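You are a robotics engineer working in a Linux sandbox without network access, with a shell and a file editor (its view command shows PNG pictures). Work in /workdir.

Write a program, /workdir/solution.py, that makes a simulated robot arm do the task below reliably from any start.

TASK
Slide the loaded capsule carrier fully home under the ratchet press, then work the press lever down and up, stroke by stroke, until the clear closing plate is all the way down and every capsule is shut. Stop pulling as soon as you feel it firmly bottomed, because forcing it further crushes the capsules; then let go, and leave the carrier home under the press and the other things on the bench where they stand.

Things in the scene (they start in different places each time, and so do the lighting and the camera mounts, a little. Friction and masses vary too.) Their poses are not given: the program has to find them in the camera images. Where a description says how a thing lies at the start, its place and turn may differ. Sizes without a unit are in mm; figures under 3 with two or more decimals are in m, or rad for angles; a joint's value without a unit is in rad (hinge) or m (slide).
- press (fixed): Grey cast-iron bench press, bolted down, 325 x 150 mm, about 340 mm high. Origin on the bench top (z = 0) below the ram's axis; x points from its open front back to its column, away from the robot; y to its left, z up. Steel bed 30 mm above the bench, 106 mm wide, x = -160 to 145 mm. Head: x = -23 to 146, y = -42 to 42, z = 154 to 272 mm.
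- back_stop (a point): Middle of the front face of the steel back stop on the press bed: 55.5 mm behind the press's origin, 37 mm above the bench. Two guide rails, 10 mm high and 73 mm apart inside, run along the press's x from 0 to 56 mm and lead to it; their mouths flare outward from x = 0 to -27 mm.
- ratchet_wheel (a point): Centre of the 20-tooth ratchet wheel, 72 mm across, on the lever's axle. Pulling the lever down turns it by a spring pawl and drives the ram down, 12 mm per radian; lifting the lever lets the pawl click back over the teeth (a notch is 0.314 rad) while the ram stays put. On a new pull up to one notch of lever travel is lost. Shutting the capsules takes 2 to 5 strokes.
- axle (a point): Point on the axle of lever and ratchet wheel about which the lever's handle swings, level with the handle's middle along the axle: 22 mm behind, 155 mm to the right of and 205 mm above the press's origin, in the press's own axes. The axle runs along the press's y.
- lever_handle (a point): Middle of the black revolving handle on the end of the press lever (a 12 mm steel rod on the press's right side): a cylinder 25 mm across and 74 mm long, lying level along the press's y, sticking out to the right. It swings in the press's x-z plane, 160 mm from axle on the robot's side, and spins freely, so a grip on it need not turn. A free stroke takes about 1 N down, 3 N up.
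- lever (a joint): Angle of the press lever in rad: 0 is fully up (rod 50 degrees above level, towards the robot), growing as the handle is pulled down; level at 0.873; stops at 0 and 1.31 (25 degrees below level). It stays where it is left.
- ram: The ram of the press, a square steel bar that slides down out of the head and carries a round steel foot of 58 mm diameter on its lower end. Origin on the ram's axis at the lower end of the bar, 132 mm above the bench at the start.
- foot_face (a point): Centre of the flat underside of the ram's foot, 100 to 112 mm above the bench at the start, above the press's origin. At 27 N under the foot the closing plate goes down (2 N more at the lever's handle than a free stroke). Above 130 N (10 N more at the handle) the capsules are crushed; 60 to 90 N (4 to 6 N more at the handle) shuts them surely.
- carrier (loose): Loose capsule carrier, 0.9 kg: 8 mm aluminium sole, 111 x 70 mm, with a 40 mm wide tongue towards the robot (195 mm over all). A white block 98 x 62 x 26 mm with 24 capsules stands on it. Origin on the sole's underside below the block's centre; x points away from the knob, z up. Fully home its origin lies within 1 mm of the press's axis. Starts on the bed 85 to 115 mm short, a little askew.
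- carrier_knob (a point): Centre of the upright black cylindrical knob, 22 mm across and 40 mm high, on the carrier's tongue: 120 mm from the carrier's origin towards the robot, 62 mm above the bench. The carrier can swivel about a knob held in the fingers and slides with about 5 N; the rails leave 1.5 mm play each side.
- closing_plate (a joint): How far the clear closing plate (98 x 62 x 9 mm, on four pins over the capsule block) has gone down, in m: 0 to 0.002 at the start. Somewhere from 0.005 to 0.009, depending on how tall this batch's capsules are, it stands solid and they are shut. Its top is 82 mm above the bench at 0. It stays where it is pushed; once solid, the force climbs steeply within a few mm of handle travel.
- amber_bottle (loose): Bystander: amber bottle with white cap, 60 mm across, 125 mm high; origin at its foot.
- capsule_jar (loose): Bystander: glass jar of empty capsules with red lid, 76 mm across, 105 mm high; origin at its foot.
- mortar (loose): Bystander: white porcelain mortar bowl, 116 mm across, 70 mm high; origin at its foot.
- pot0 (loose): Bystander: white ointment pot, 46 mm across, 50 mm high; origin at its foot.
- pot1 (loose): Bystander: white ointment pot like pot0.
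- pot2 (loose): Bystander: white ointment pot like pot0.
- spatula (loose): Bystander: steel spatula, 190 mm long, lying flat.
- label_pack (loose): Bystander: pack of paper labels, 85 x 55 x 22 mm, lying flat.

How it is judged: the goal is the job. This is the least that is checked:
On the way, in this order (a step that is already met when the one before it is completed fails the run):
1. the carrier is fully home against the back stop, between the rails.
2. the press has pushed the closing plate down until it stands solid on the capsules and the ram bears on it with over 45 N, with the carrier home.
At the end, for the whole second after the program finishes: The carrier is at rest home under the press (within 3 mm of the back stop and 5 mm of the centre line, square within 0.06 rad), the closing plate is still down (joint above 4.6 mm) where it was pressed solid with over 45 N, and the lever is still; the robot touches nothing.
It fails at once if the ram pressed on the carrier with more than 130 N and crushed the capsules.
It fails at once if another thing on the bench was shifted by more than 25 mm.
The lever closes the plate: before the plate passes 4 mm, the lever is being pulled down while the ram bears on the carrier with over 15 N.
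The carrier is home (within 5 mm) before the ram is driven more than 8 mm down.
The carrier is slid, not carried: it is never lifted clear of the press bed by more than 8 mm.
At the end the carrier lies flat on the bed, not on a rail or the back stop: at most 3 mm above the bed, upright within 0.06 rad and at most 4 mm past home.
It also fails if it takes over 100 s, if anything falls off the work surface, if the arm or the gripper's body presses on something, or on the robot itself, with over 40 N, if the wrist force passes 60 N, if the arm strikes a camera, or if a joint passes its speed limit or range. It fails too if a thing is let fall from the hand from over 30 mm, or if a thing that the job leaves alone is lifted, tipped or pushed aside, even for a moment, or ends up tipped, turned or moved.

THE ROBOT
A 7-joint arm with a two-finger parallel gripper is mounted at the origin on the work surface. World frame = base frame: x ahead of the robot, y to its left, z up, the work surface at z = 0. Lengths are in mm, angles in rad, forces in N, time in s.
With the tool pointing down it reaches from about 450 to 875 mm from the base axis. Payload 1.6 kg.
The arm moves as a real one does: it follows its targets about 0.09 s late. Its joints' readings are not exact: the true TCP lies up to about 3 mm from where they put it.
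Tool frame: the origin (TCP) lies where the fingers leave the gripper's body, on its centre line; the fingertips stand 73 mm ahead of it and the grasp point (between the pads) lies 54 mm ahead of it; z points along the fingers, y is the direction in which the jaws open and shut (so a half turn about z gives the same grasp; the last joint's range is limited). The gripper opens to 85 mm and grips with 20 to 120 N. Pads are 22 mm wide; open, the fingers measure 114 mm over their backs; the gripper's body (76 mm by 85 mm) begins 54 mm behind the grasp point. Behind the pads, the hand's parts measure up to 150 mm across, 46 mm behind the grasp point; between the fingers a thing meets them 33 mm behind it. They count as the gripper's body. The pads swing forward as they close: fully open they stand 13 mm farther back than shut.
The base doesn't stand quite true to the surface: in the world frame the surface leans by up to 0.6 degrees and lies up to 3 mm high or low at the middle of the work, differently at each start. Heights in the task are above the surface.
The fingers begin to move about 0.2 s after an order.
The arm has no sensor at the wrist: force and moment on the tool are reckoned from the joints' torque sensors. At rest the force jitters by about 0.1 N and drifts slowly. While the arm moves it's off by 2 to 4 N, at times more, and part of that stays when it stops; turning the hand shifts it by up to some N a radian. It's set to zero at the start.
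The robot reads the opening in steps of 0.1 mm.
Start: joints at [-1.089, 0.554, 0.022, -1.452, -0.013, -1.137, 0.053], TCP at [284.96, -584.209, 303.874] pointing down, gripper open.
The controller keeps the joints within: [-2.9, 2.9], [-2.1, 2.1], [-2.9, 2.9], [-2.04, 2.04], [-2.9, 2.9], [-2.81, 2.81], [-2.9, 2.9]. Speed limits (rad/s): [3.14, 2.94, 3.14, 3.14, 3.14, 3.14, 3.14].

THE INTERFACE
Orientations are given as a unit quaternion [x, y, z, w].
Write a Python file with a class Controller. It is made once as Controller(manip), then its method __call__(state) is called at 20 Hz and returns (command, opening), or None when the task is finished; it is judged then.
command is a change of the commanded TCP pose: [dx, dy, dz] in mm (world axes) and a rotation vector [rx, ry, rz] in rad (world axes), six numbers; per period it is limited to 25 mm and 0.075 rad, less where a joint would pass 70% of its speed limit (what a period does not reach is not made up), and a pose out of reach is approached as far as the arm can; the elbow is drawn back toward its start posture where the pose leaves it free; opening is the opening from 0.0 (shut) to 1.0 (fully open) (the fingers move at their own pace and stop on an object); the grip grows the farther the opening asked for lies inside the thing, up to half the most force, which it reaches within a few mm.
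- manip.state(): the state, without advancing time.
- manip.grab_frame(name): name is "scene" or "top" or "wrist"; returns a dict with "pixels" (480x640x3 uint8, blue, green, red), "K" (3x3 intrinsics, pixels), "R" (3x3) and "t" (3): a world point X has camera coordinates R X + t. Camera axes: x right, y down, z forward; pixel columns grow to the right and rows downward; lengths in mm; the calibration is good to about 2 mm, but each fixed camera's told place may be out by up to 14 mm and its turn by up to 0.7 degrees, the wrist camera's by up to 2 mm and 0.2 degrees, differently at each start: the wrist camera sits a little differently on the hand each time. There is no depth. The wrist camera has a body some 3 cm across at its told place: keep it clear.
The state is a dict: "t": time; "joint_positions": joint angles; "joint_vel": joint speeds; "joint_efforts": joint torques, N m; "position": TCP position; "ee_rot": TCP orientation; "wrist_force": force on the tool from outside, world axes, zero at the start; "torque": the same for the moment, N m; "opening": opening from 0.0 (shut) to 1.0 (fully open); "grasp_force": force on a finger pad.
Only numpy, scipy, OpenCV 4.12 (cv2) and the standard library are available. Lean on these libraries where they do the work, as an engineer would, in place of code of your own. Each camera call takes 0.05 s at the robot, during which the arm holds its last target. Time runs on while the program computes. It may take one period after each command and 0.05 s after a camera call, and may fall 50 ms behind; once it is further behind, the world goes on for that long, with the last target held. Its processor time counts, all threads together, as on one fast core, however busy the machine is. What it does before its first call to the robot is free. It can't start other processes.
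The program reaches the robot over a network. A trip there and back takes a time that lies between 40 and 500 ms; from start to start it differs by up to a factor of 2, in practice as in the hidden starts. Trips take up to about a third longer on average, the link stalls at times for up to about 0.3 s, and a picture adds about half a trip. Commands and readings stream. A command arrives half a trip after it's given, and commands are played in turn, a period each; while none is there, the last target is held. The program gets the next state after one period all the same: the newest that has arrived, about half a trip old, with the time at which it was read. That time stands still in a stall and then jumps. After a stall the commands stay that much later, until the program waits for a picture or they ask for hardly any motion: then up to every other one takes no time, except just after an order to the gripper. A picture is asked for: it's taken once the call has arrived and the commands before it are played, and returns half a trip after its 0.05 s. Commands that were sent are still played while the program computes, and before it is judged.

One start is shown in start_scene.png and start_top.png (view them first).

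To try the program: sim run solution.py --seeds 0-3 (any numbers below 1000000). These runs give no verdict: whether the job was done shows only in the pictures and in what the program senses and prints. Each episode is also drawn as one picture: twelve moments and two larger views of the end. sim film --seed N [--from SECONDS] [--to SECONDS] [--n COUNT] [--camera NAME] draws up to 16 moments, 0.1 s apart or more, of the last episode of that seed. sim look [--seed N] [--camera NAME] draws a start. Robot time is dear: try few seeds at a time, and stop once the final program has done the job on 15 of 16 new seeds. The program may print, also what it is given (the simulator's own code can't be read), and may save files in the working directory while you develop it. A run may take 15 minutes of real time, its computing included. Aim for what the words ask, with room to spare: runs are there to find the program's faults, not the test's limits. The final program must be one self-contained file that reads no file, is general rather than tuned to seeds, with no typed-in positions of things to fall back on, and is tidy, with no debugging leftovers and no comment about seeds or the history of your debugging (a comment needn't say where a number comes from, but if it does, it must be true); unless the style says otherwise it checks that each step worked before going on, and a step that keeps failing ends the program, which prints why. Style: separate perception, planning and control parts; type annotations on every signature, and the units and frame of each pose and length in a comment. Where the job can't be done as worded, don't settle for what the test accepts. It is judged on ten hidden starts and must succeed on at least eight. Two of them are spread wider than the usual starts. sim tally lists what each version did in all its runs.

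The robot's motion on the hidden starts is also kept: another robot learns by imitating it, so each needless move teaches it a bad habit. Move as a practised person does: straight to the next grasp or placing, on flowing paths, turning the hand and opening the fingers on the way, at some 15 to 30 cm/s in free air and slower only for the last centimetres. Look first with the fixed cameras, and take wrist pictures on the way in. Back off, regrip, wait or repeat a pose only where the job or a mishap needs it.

View /workdir/start_scene.png

View /workdir/start_top.png

```bash
cd /workdir; ls -la; sim --help; sim run --help; sim look --help; sim film --help; nproc; python3 -c "import cv2,scipy,numpy;print(cv2.__version__,scipy.__version__,numpy.__version__)"; python3 -c "import matplotlib"
```

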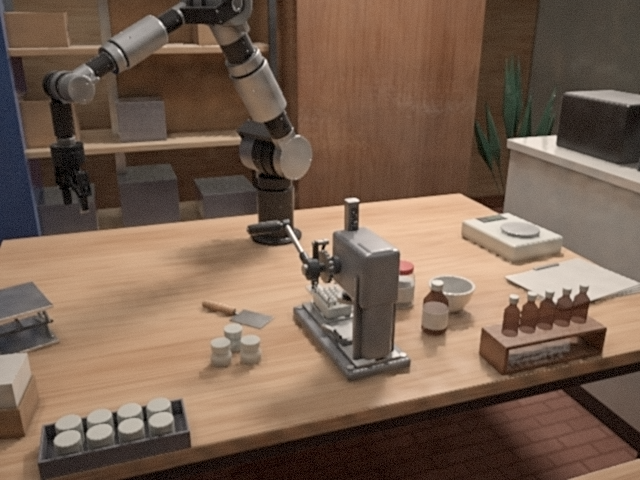

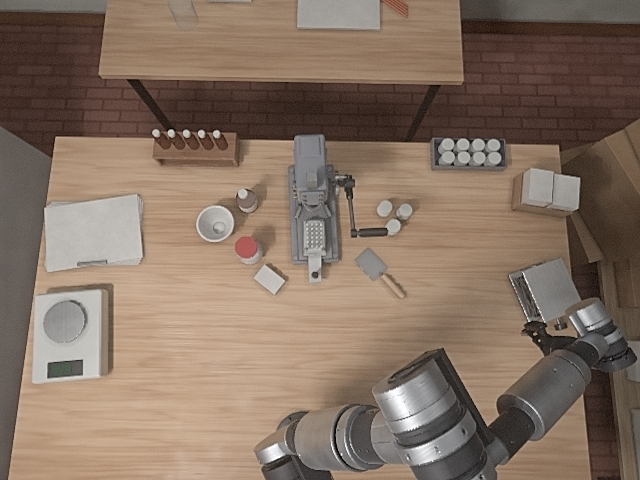

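```text
total 908
drwxr-xr-x  3 agent agent   4096 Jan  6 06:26 .
drwxr-xr-x 23 root  root    4096 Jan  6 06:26 ..
drwxr-xr-x  2 agent agent   4096 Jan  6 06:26 pics
-rw-r--r--  1 agent agent 473124 Jan  1  1970 start_scene.png
-rw-r--r--  1 agent agent 440434 Jan  1  1970 start_top.png
usage: sim [-h] {run,look,film,tally} ...

positional arguments:
  {run,look,film,tally}

options:
  -h, --help            show this help message and exit
usage: sim run [-h] [--seeds SEEDS] [--film] program

positional arguments:
  program

options:
  -h, --help     show this help message and exit
  --seeds SEEDS
  --film
usage: sim look [-h] [--seed SEED] [--camera CAMERA]

options:
  -h, --help       show this help message and exit
  --seed SEED
  --camera CAMERA
usage: sim film [-h] [--seed SEED] [--from START] [--to STOP] [--n N]
                [--camera CAMERA]

options:
  -h, --help       show this help message and exit
  --seed SEED
  --from START
  --to STOP
  --n N
  --camera CAMERA
4
4.12.0 1.16.1 2.3.5
Traceback (most recent call last):
  File "<string>", line 1, in <module>
    import matplotlib
ModuleNotFoundError: No module named 'matplotlib'
```

```bash
cd /workdir; mkdir -p data; cat > probe.py <<'E'
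import numpy as np, pickle, time, os
class Controller:
    def __init__(s, m):
        s.m=m; s.n=0
    def __call__(s, st):
        d={'st':st}
        for c in ('scene','top','wrist'):
            d[c]=s.m.grab_frame(c)
            print(c, d[c]['K'].tolist() if hasattr(d[c]['K'],'tolist') else d[c]['K'], np.round(d[c]['R'],4).tolist(), np.round(-np.array(d[c]['R']).T@d[c]['t'],1), s.m.state()['t'])
        print(st)
        pickle.dump(d,open('/workdir/data/p_%d.pkl'%(time.time()*1000),'wb'))
        return None
E
sim run probe.py --seeds 0-3; ls data pics; sim look --seed 1 --camera wrist; sim tally
```

```text
seed 0: ran (1.79 s)
  peaks (forces smoothed over 0.04 s; joint_speed as a share of its limit): {'wrist_N': 0.03, 'joint_speed': 0.0}
  printed:
    scene [[606.9892469177672, 0.0, 324.71357967345847], [0.0, 606.9892469177672, 240.83106696376936], [0.0, 0.0, 1.0]] [[0.3208, 0.947, 0.0139], [0.3621, -0.1091, -0.9257], [-0.8752, 0.302, -0.3779]] [1814.4 -471.1  753.3] 0.125
    top [[418.9671659032098, 0.0, 321.7147372602127], [0.0, 418.9671659032098, 244.18308009389276], [0.0, 0.0, 1.0]] [[-0.013, -0.9999, -0.0044], [-0.9828, 0.0136, -0.1841], [0.1841, 0.002, -0.9829]] [ 353.4  -54.4 1322.7] 0.2667
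    wrist [[379.22376896946145, 0.0, 324.2127235276715], [0.0, 379.22376896946145, 241.04418420013806], [0.0, 0.0, 1.0]] [[-0.8987, -0.4386, -0.0001], [-0.4177, 0.8557, 0.3056], [-0.134, 0.2747, -0.9522]] [ 300.6 -663.9  373. ] 0.45
    {'t': 0.0, 'joint_positions': array([-1.08881421,  0.55370421,  0.02250332, -1.45252521, -0.01292371,
           -1.13662047,  0.05283814]), 'joint_vel': array([-0.00315174, -0.00129075, -0.00285507, -0.00038202,  0.00150369,
            0.00517759,  0.00018798]), 'joint_efforts': array([-2.04238031e-01, -4.53575841e+01, -1.62570072e+00,  1.26732581e+01,
           -5.35945248e-01, -7.98393001e-03,  6.57360657e-02]), 'position': array([ 284.81771813, -583.80946255,  303.47473813]), 'ee_rot': array([ 8.48081570e-01, -5.29865397e-01, -4.58531632e-04, -3.19085625e-04]), 'wrist_force': array([0., 0., 0.]), 'torque': array([-0.00140651, -0.00090978, -0.00211562]), 'grasp_force': 0.0, 'opening': 1.0}
seed 1: ran (1.85 s)
  peaks (forces smoothed over 0.04 s; joint_speed as a share of its limit): {'wrist_N': 0.02, 'joint_speed': 0.0}
  printed:
    scene [[606.9892469177672, 0.0, 324.71357967345847], [0.0, 606.9892469177672, 240.83106696376936], [0.0, 0.0, 1.0]] [[0.3338, 0.9426, 0.0092], [0.3397, -0.1111, -0.934], [-0.8793, 0.3149, -0.3573]] [1826.3 -485.6  696.8] 0.1333
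    top [[418.9671659032098, 0.0, 321.7147372602127], [0.0, 418.9671659032098, 244.18308009389276], [0.0, 0.0, 1.0]] [[-0.0196, -0.9998, -0.0092], [-0.9825, 0.021, -0.1849], [0.185, 0.0054, -0.9827]] [ 336.9  -32.8 1336.5] 0.3083
    wrist [[379.22376896946145, 0.0, 324.2127235276715], [0.0, 379.22376896946145, 241.04418420013806], [0.0, 0.0, 1.0]] [[-0.8987, -0.4386, -0.0001], [-0.4177, 0.8557, 0.3056], [-0.134, 0.2747, -0.9522]] [ 300.6 -663.9  373. ] 0.5083
    {'t': 0.0, 'joint_positions': array([-1.08880983,  0.55372618,  0.02246343, -1.45254867, -0.01291957,
           -1.13655447,  0.05278997]), 'joint_vel': array([-0.00262768, -0.00010116,  0.00338719,  0.00314392,  0.00174109,
            0.00232371,  0.00183698]), 'joint_efforts': array([ 2.33562215e-01, -4.53505137e+01, -1.44810520e+00,  1.27447902e+01,
           -4.53436345e-01,  1.45433467e-02,  6.45599875e-02]), 'position': array([ 284.80355876, -583.82021859,  303.45352825]), 'ee_rot': array([ 8.48086115e-01, -5.29858134e-01, -4.53748601e-04, -3.06999669e-04]), 'wrist_force': array([0., 0., 0.]), 'torque': array([ 0.00208771, -0.00477659,  0.0014132 ]), 'grasp_force': 0.0, 'opening': 1.0}
seed 2: ran (2.1 s)
  peaks (forces smoothed over 0.04 s; joint_speed as a share of its limit): {'wrist_N': 0.03, 'joint_speed': 0.0}
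  printed:
    scene [[606.9892469177672, 0.0, 324.71357967345847], [0.0, 606.9892469177672, 240.83106696376936], [0.0, 0.0, 1.0]] [[0.3126, 0.9498, -0.0093], [0.3572, -0.1266, -0.9254], [-0.8802, 0.286, -0.3789]] [1829.7 -459.4  729.9] 0.25
    top [[418.9671659032098, 0.0, 321.7147372602127], [0.0, 418.9671659032098, 244.18308009389276], [0.0, 0.0, 1.0]] [[0.013, -0.9997, 0.0189], [-0.981, -0.0164, -0.1933], [0.1936, -0.016, -0.9809]] [ 341.9  -29.7 1348.2] 0.4917
    wrist [[379.22376896946145, 0.0, 324.2127235276715], [0.0, 379.22376896946145, 241.04418420013806], [0.0, 0.0, 1.0]] [[-0.8987, -0.4386, -0.0001], [-0.4177, 0.8557, 0.3056], [-0.134, 0.2747, -0.9522]] [ 300.6 -663.9  373. ] 0.7417
    {'t': 0.0, 'joint_positions': array([-1.08875197,  0.55372699,  0.02248624, -1.45252769, -0.01294304,
           -1.13653616,  0.05280592]), 'joint_vel': array([ 0.00189529,  0.00109828,  0.00200605, -0.00278065,  0.00214891,
            0.00196586,  0.00029465]), 'joint_efforts': array([-3.02384877e-01, -4.53379691e+01, -1.73219337e+00,  1.26751569e+01,
           -5.20361168e-01, -4.45963583e-03, -1.14153924e-02]), 'position': array([ 284.85116442, -583.81400067,  303.46069578]), 'ee_rot': array([ 8.48104920e-01, -5.29828054e-01, -4.39081034e-04, -2.93479863e-04]), 'wrist_force': array([0., 0., 0.]), 'torque': array([ 0.00052578,  0.00274305, -0.00149397]), 'grasp_force': 0.0, 'opening': 1.0}
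seed 3: ran (1.99 s)
  peaks (forces smoothed over 0.04 s; joint_speed as a share of its limit): {'wrist_N': 0.01, 'joint_speed': 0.0}
  printed:
    scene [[606.9892469177672, 0.0, 324.71357967345847], [0.0, 606.9892469177672, 240.83106696376936], [0.0, 0.0, 1.0]] [[0.3143, 0.9493, -0.0024], [0.3729, -0.1258, -0.9193], [-0.873, 0.288, -0.3935]] [1825.5 -470.1  742.1] 0.1667
    top [[418.9671659032098, 0.0, 321.7147372602127], [0.0, 418.9671659032098, 244.18308009389276], [0.0, 0.0, 1.0]] [[0.0235, -0.9997, -0.0047], [-0.9855, -0.0223, -0.1685], [0.1683, 0.0086, -0.9857]] [ 343.   -40.5 1343.9] 0.4
    wrist [[379.22376896946145, 0.0, 324.2127235276715], [0.0, 379.22376896946145, 241.04418420013806], [0.0, 0.0, 1.0]] [[-0.8987, -0.4386, -0.0001], [-0.4176, 0.8555, 0.3062], [-0.1343, 0.2752, -0.952]] [ 300.6 -663.9  372.6] 0.6417
    {'t': 0.0, 'joint_positions': array([-1.08876807,  0.55438503,  0.0224634 , -1.45252439, -0.01288234,
           -1.1365676 ,  0.05281387]), 'joint_vel': array([ 4.20150305e-04,  1.60417346e-03, -5.54563654e-04, -2.03747333e-03,
           -2.68175179e-05, -1.22080841e-03,  2.02410911e-04]), 'joint_efforts': array([-5.63402280e-01, -4.11559109e+01, -1.79230283e+00,  1.25447484e+01,
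           -5.29568980e-01,  2.14812041e-02,  7.94975655e-02]), 'position': array([ 284.84454229, -583.82292854,  303.03334883]), 'ee_rot': array([ 8.48086404e-01, -5.29857235e-01, -7.24913280e-04, -4.85623006e-04]), 'wrist_force': array([0., 0., 0.]), 'torque': array([-0.00138946, -0.00193161, -0.00295376]), 'grasp_force': 0.0, 'opening': 1.0}
4 run
data:
p_1799216847015.pkl
p_1799216847270.pkl
p_1799216847350.pkl
p_1799216847658.pkl

pics:
picture: /workdir/pics/look_1.png
version 1, probe.py: 4 runs, on seeds 0-3; peak wrist force 0 N, highest fall 0 mm, largest shift of a thing to be left alone 0 mm
The program as it stands hasn't run.
```

```bash
cd /workdir; cat > v.py <<'E'
import pickle,glob,cv2,numpy as np
fs=sorted(glob.glob('data/p_*.pkl'))
T=[];S=[]
for f in fs:
    d=pickle.load(open(f,'rb'))
    print(f,-d['top']['R'].T@d['top']['t'])
    T.append(cv2.resize(d['top']['pixels'][110:320,220:430],None,fx=3.5,fy=3.5,interpolation=cv2.INTER_CUBIC))
    S.append(cv2.resize(d['scene']['pixels'][180:400,220:440],None,fx=3.5,fy=3.5,interpolation=cv2.INTER_CUBIC))
cv2.imwrite('t.png',np.vstack([np.hstack(T[:2]),np.hstack(T[2:4])]))
cv2.imwrite('s.png',np.vstack([np.hstack(S[:2]),np.hstack(S[2:4])]))
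E
python3 v.py
```

View /workdir/t.png

View /workdir/s.png

View /workdir/pics/look_1.png

```text
data/p_1799216847015.pkl [ 342.99611359  -40.53910022 1343.89198742]
data/p_1799216847270.pkl [ 353.44431013  -54.44813296 1322.72804243]
data/p_1799216847350.pkl [ 336.87820602  -32.76131758 1336.4931941 ]
data/p_1799216847658.pkl [ 341.88585815  -29.72055686 1348.16959474]
```

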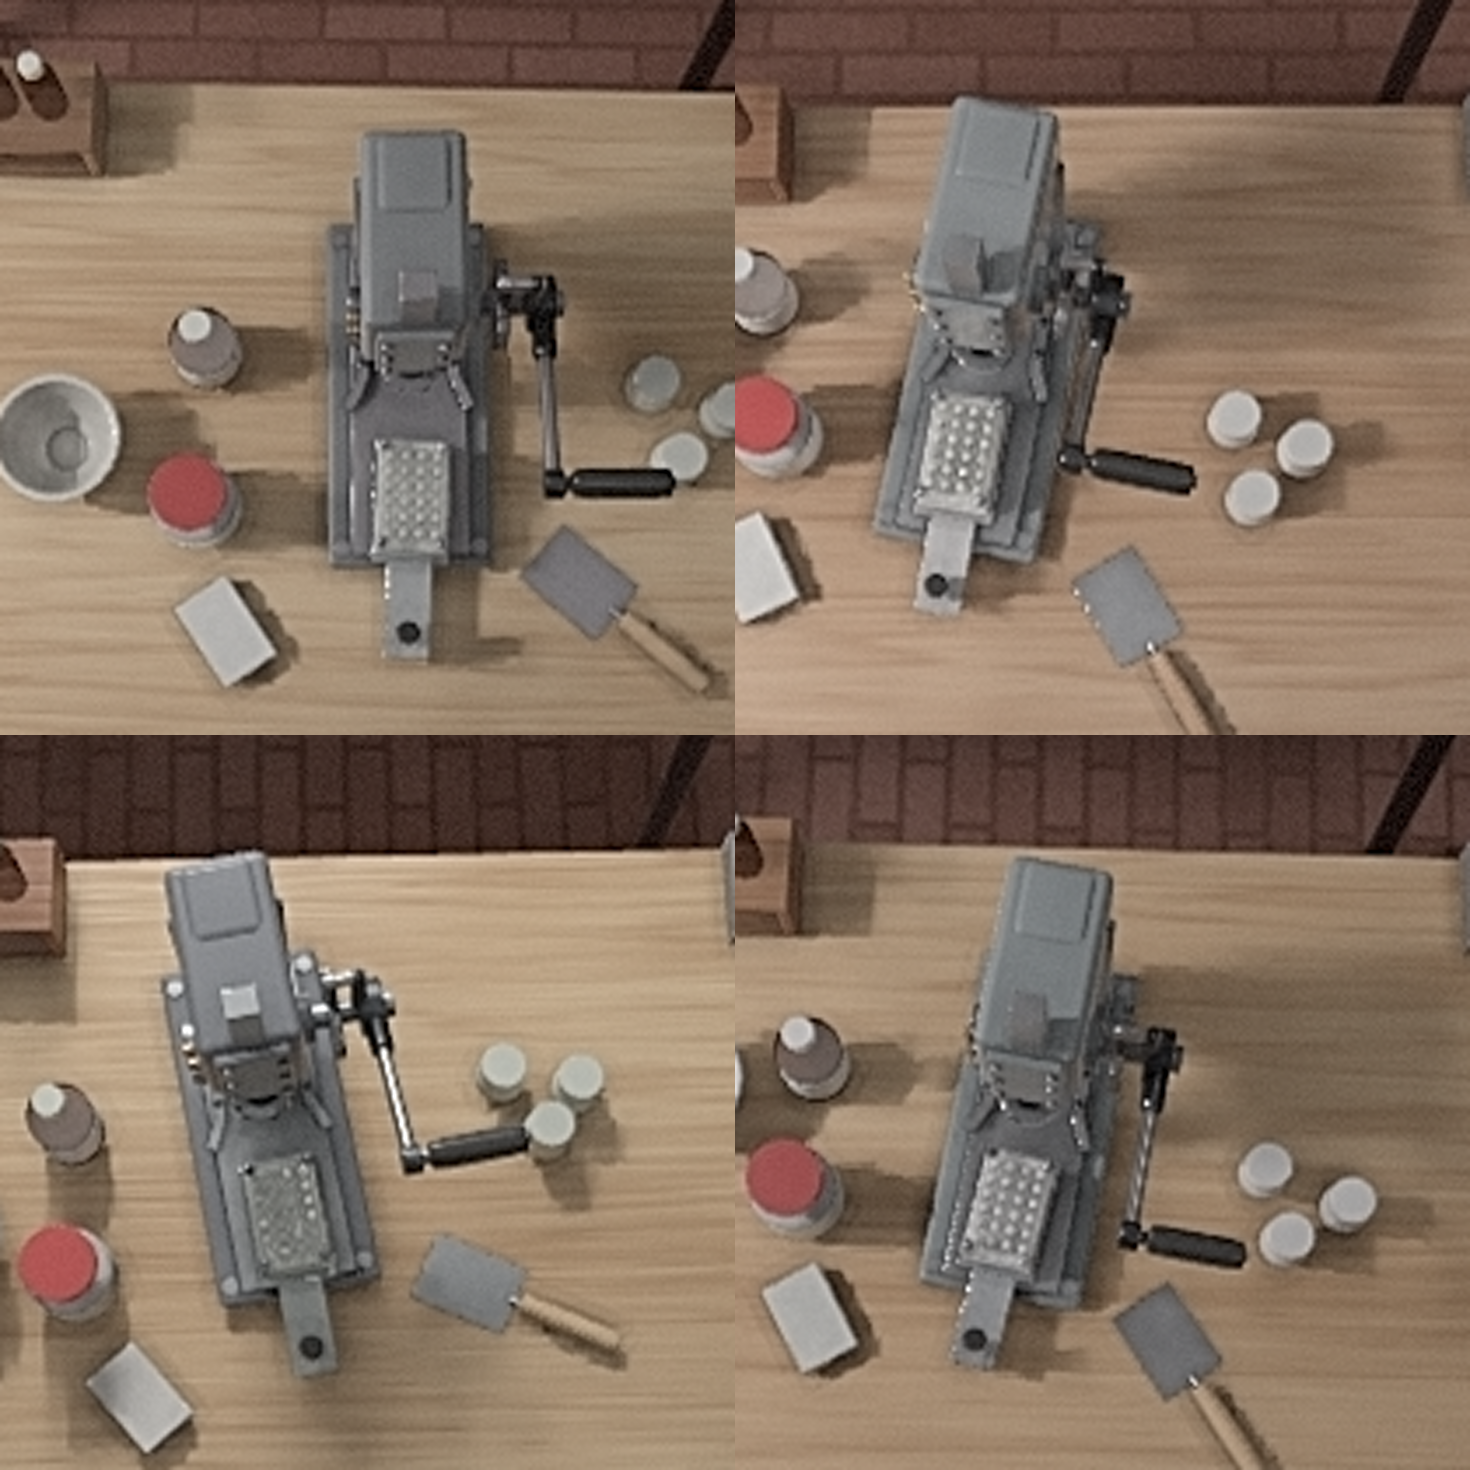

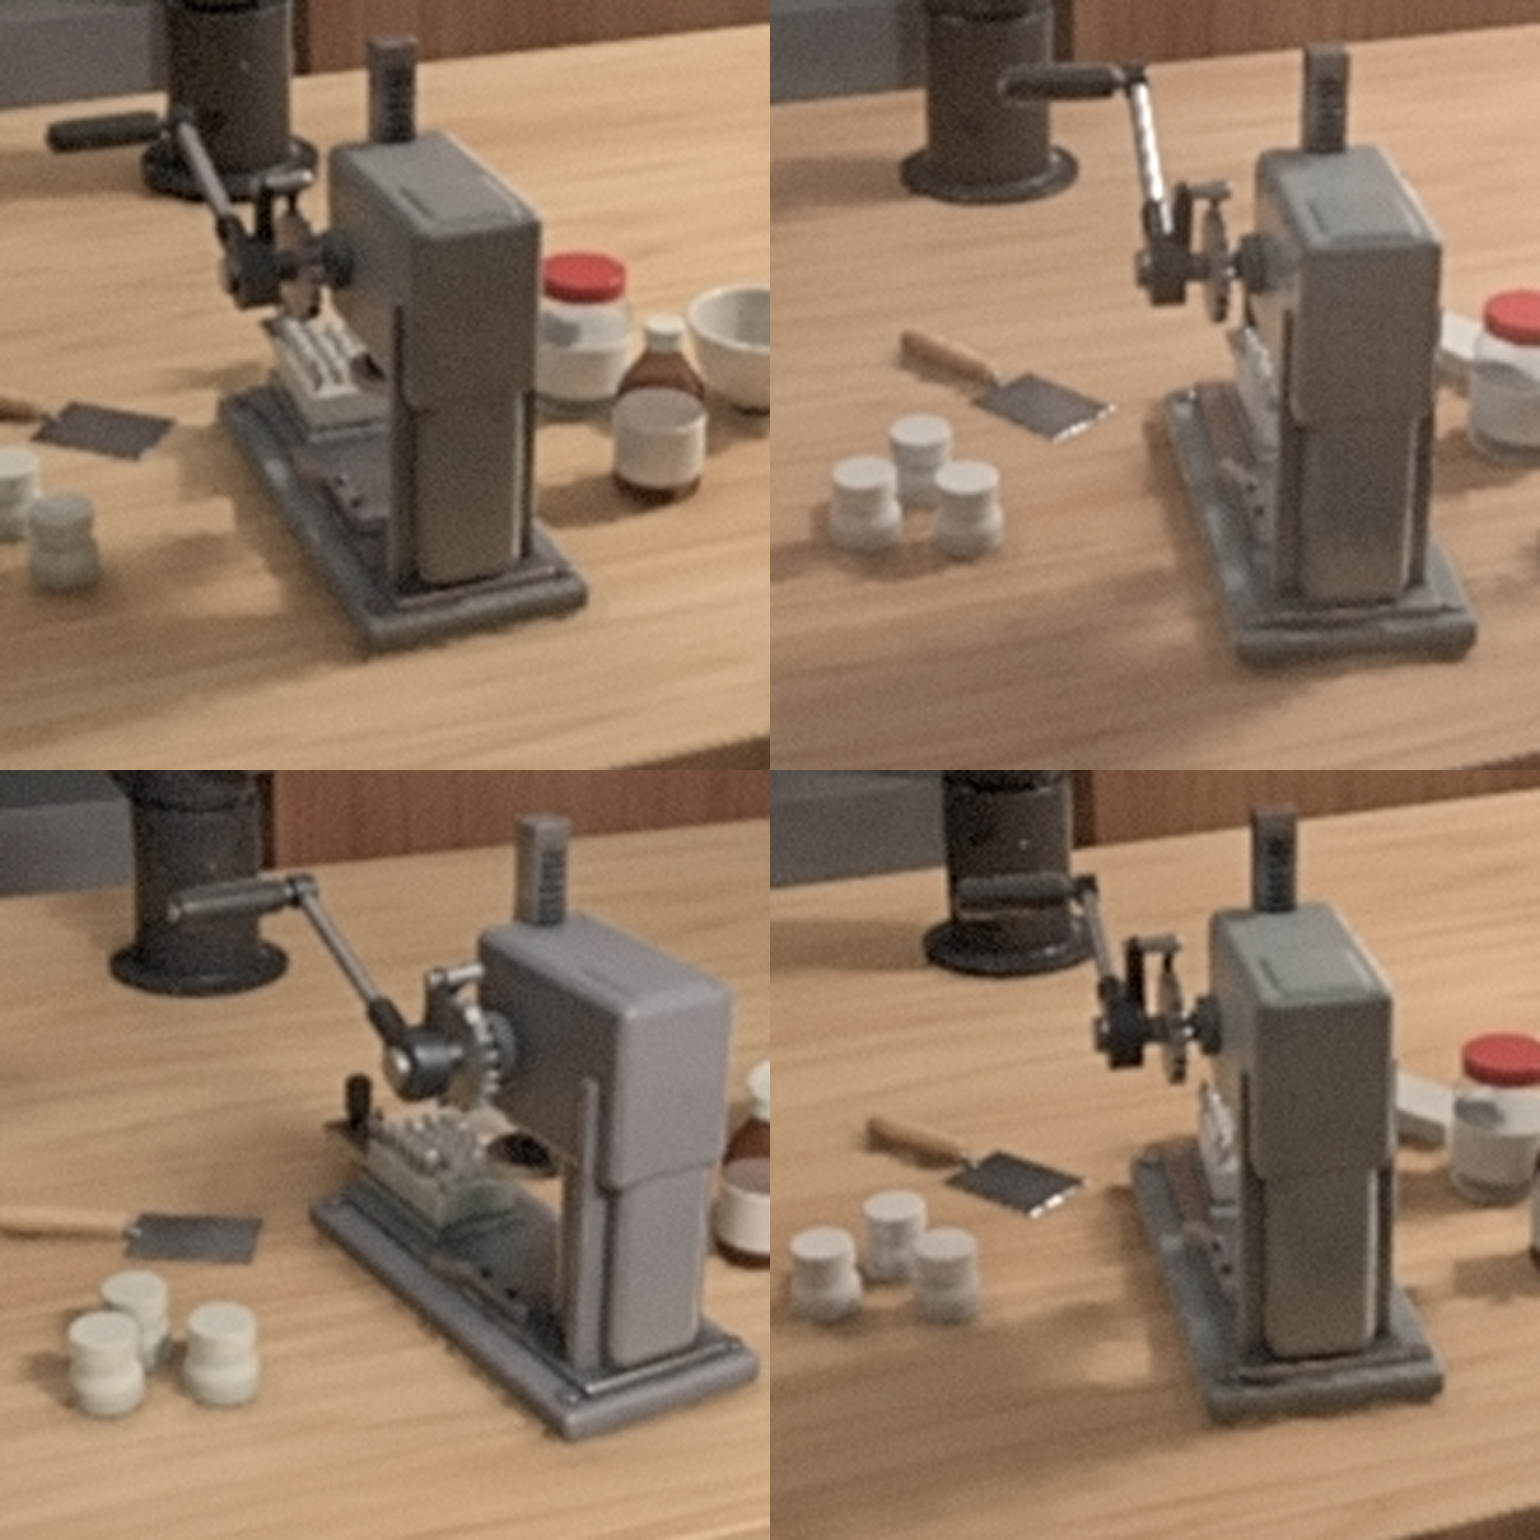

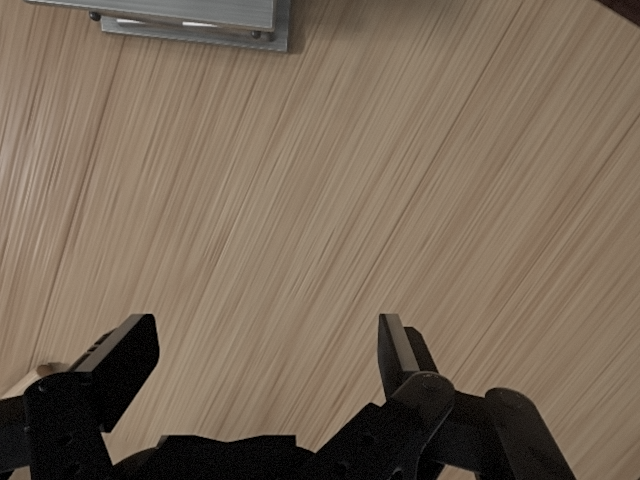

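```bash
cd /workdir; for s in $(seq 10 33); do sim look --seed $s --camera top >/dev/null; done; ls pics; python3 -c "
import cv2,numpy as np
I=[cv2.imread('pics/look_%d.png'%s) for s in range(10,34)]
print(I[0].shape)
I=[i[90:340,170:470] for i in I]
cv2.imwrite('t.png',np.vstack([np.hstack(I[k*6:k*6+6]) for k in range(4)]))"
```

View /workdir/t.png

```text
look_1.png
look_10.png
look_11.png
look_12.png
look_13.png
look_14.png
look_15.png
look_16.png
look_17.png
look_18.png
look_19.png
look_2.png
look_20.png
look_21.png
look_22.png
look_23.png
look_24.png
look_25.png
look_3.png
look_4.png
look_5.png
look_6.png
look_7.png
look_8.png
look_9.png
(480, 640, 3)
[ WARN:0@0.293] global loadsave.cpp:275 findDecoder imread_('pics/look_26.png'): can't open/read file: check file path/integrity
[ WARN:0@0.293] global loadsave.cpp:275 findDecoder imread_('pics/look_27.png'): can't open/read file: check file path/integrity
[ WARN:0@0.293] global loadsave.cpp:275 findDecoder imread_('pics/look_28.png'): can't open/read file: check file path/integrity
[ WARN:0@0.293] global loadsave.cpp:275 findDecoder imread_('pics/look_29.png'): can't open/read file: check file path/integrity
[ WARN:0@0.293] global loadsave.cpp:275 findDecoder imread_('pics/look_30.png'): can't open/read file: check file path/integrity
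[ WARN:0@0.293] global loadsave.cpp:275 findDecoder imread_('pics/look_31.png'): can't open/read file: check file path/integrity
[ WARN:0@0.293] global loadsave.cpp:275 findDecoder imread_('pics/look_32.png'): can't open/read file: check file path/integrity
[ WARN:0@0.293] global loadsave.cpp:275 findDecoder imread_('pics/look_33.png'): can't open/read file: check file path/integrity
Traceback (most recent call last):
  File "<string>", line 5, in <module>
    I=[i[90:340,170:470] for i in I]
       ~^^^^^^^^^^^^^^^^
TypeError: 'NoneType' object is not subscriptable
```

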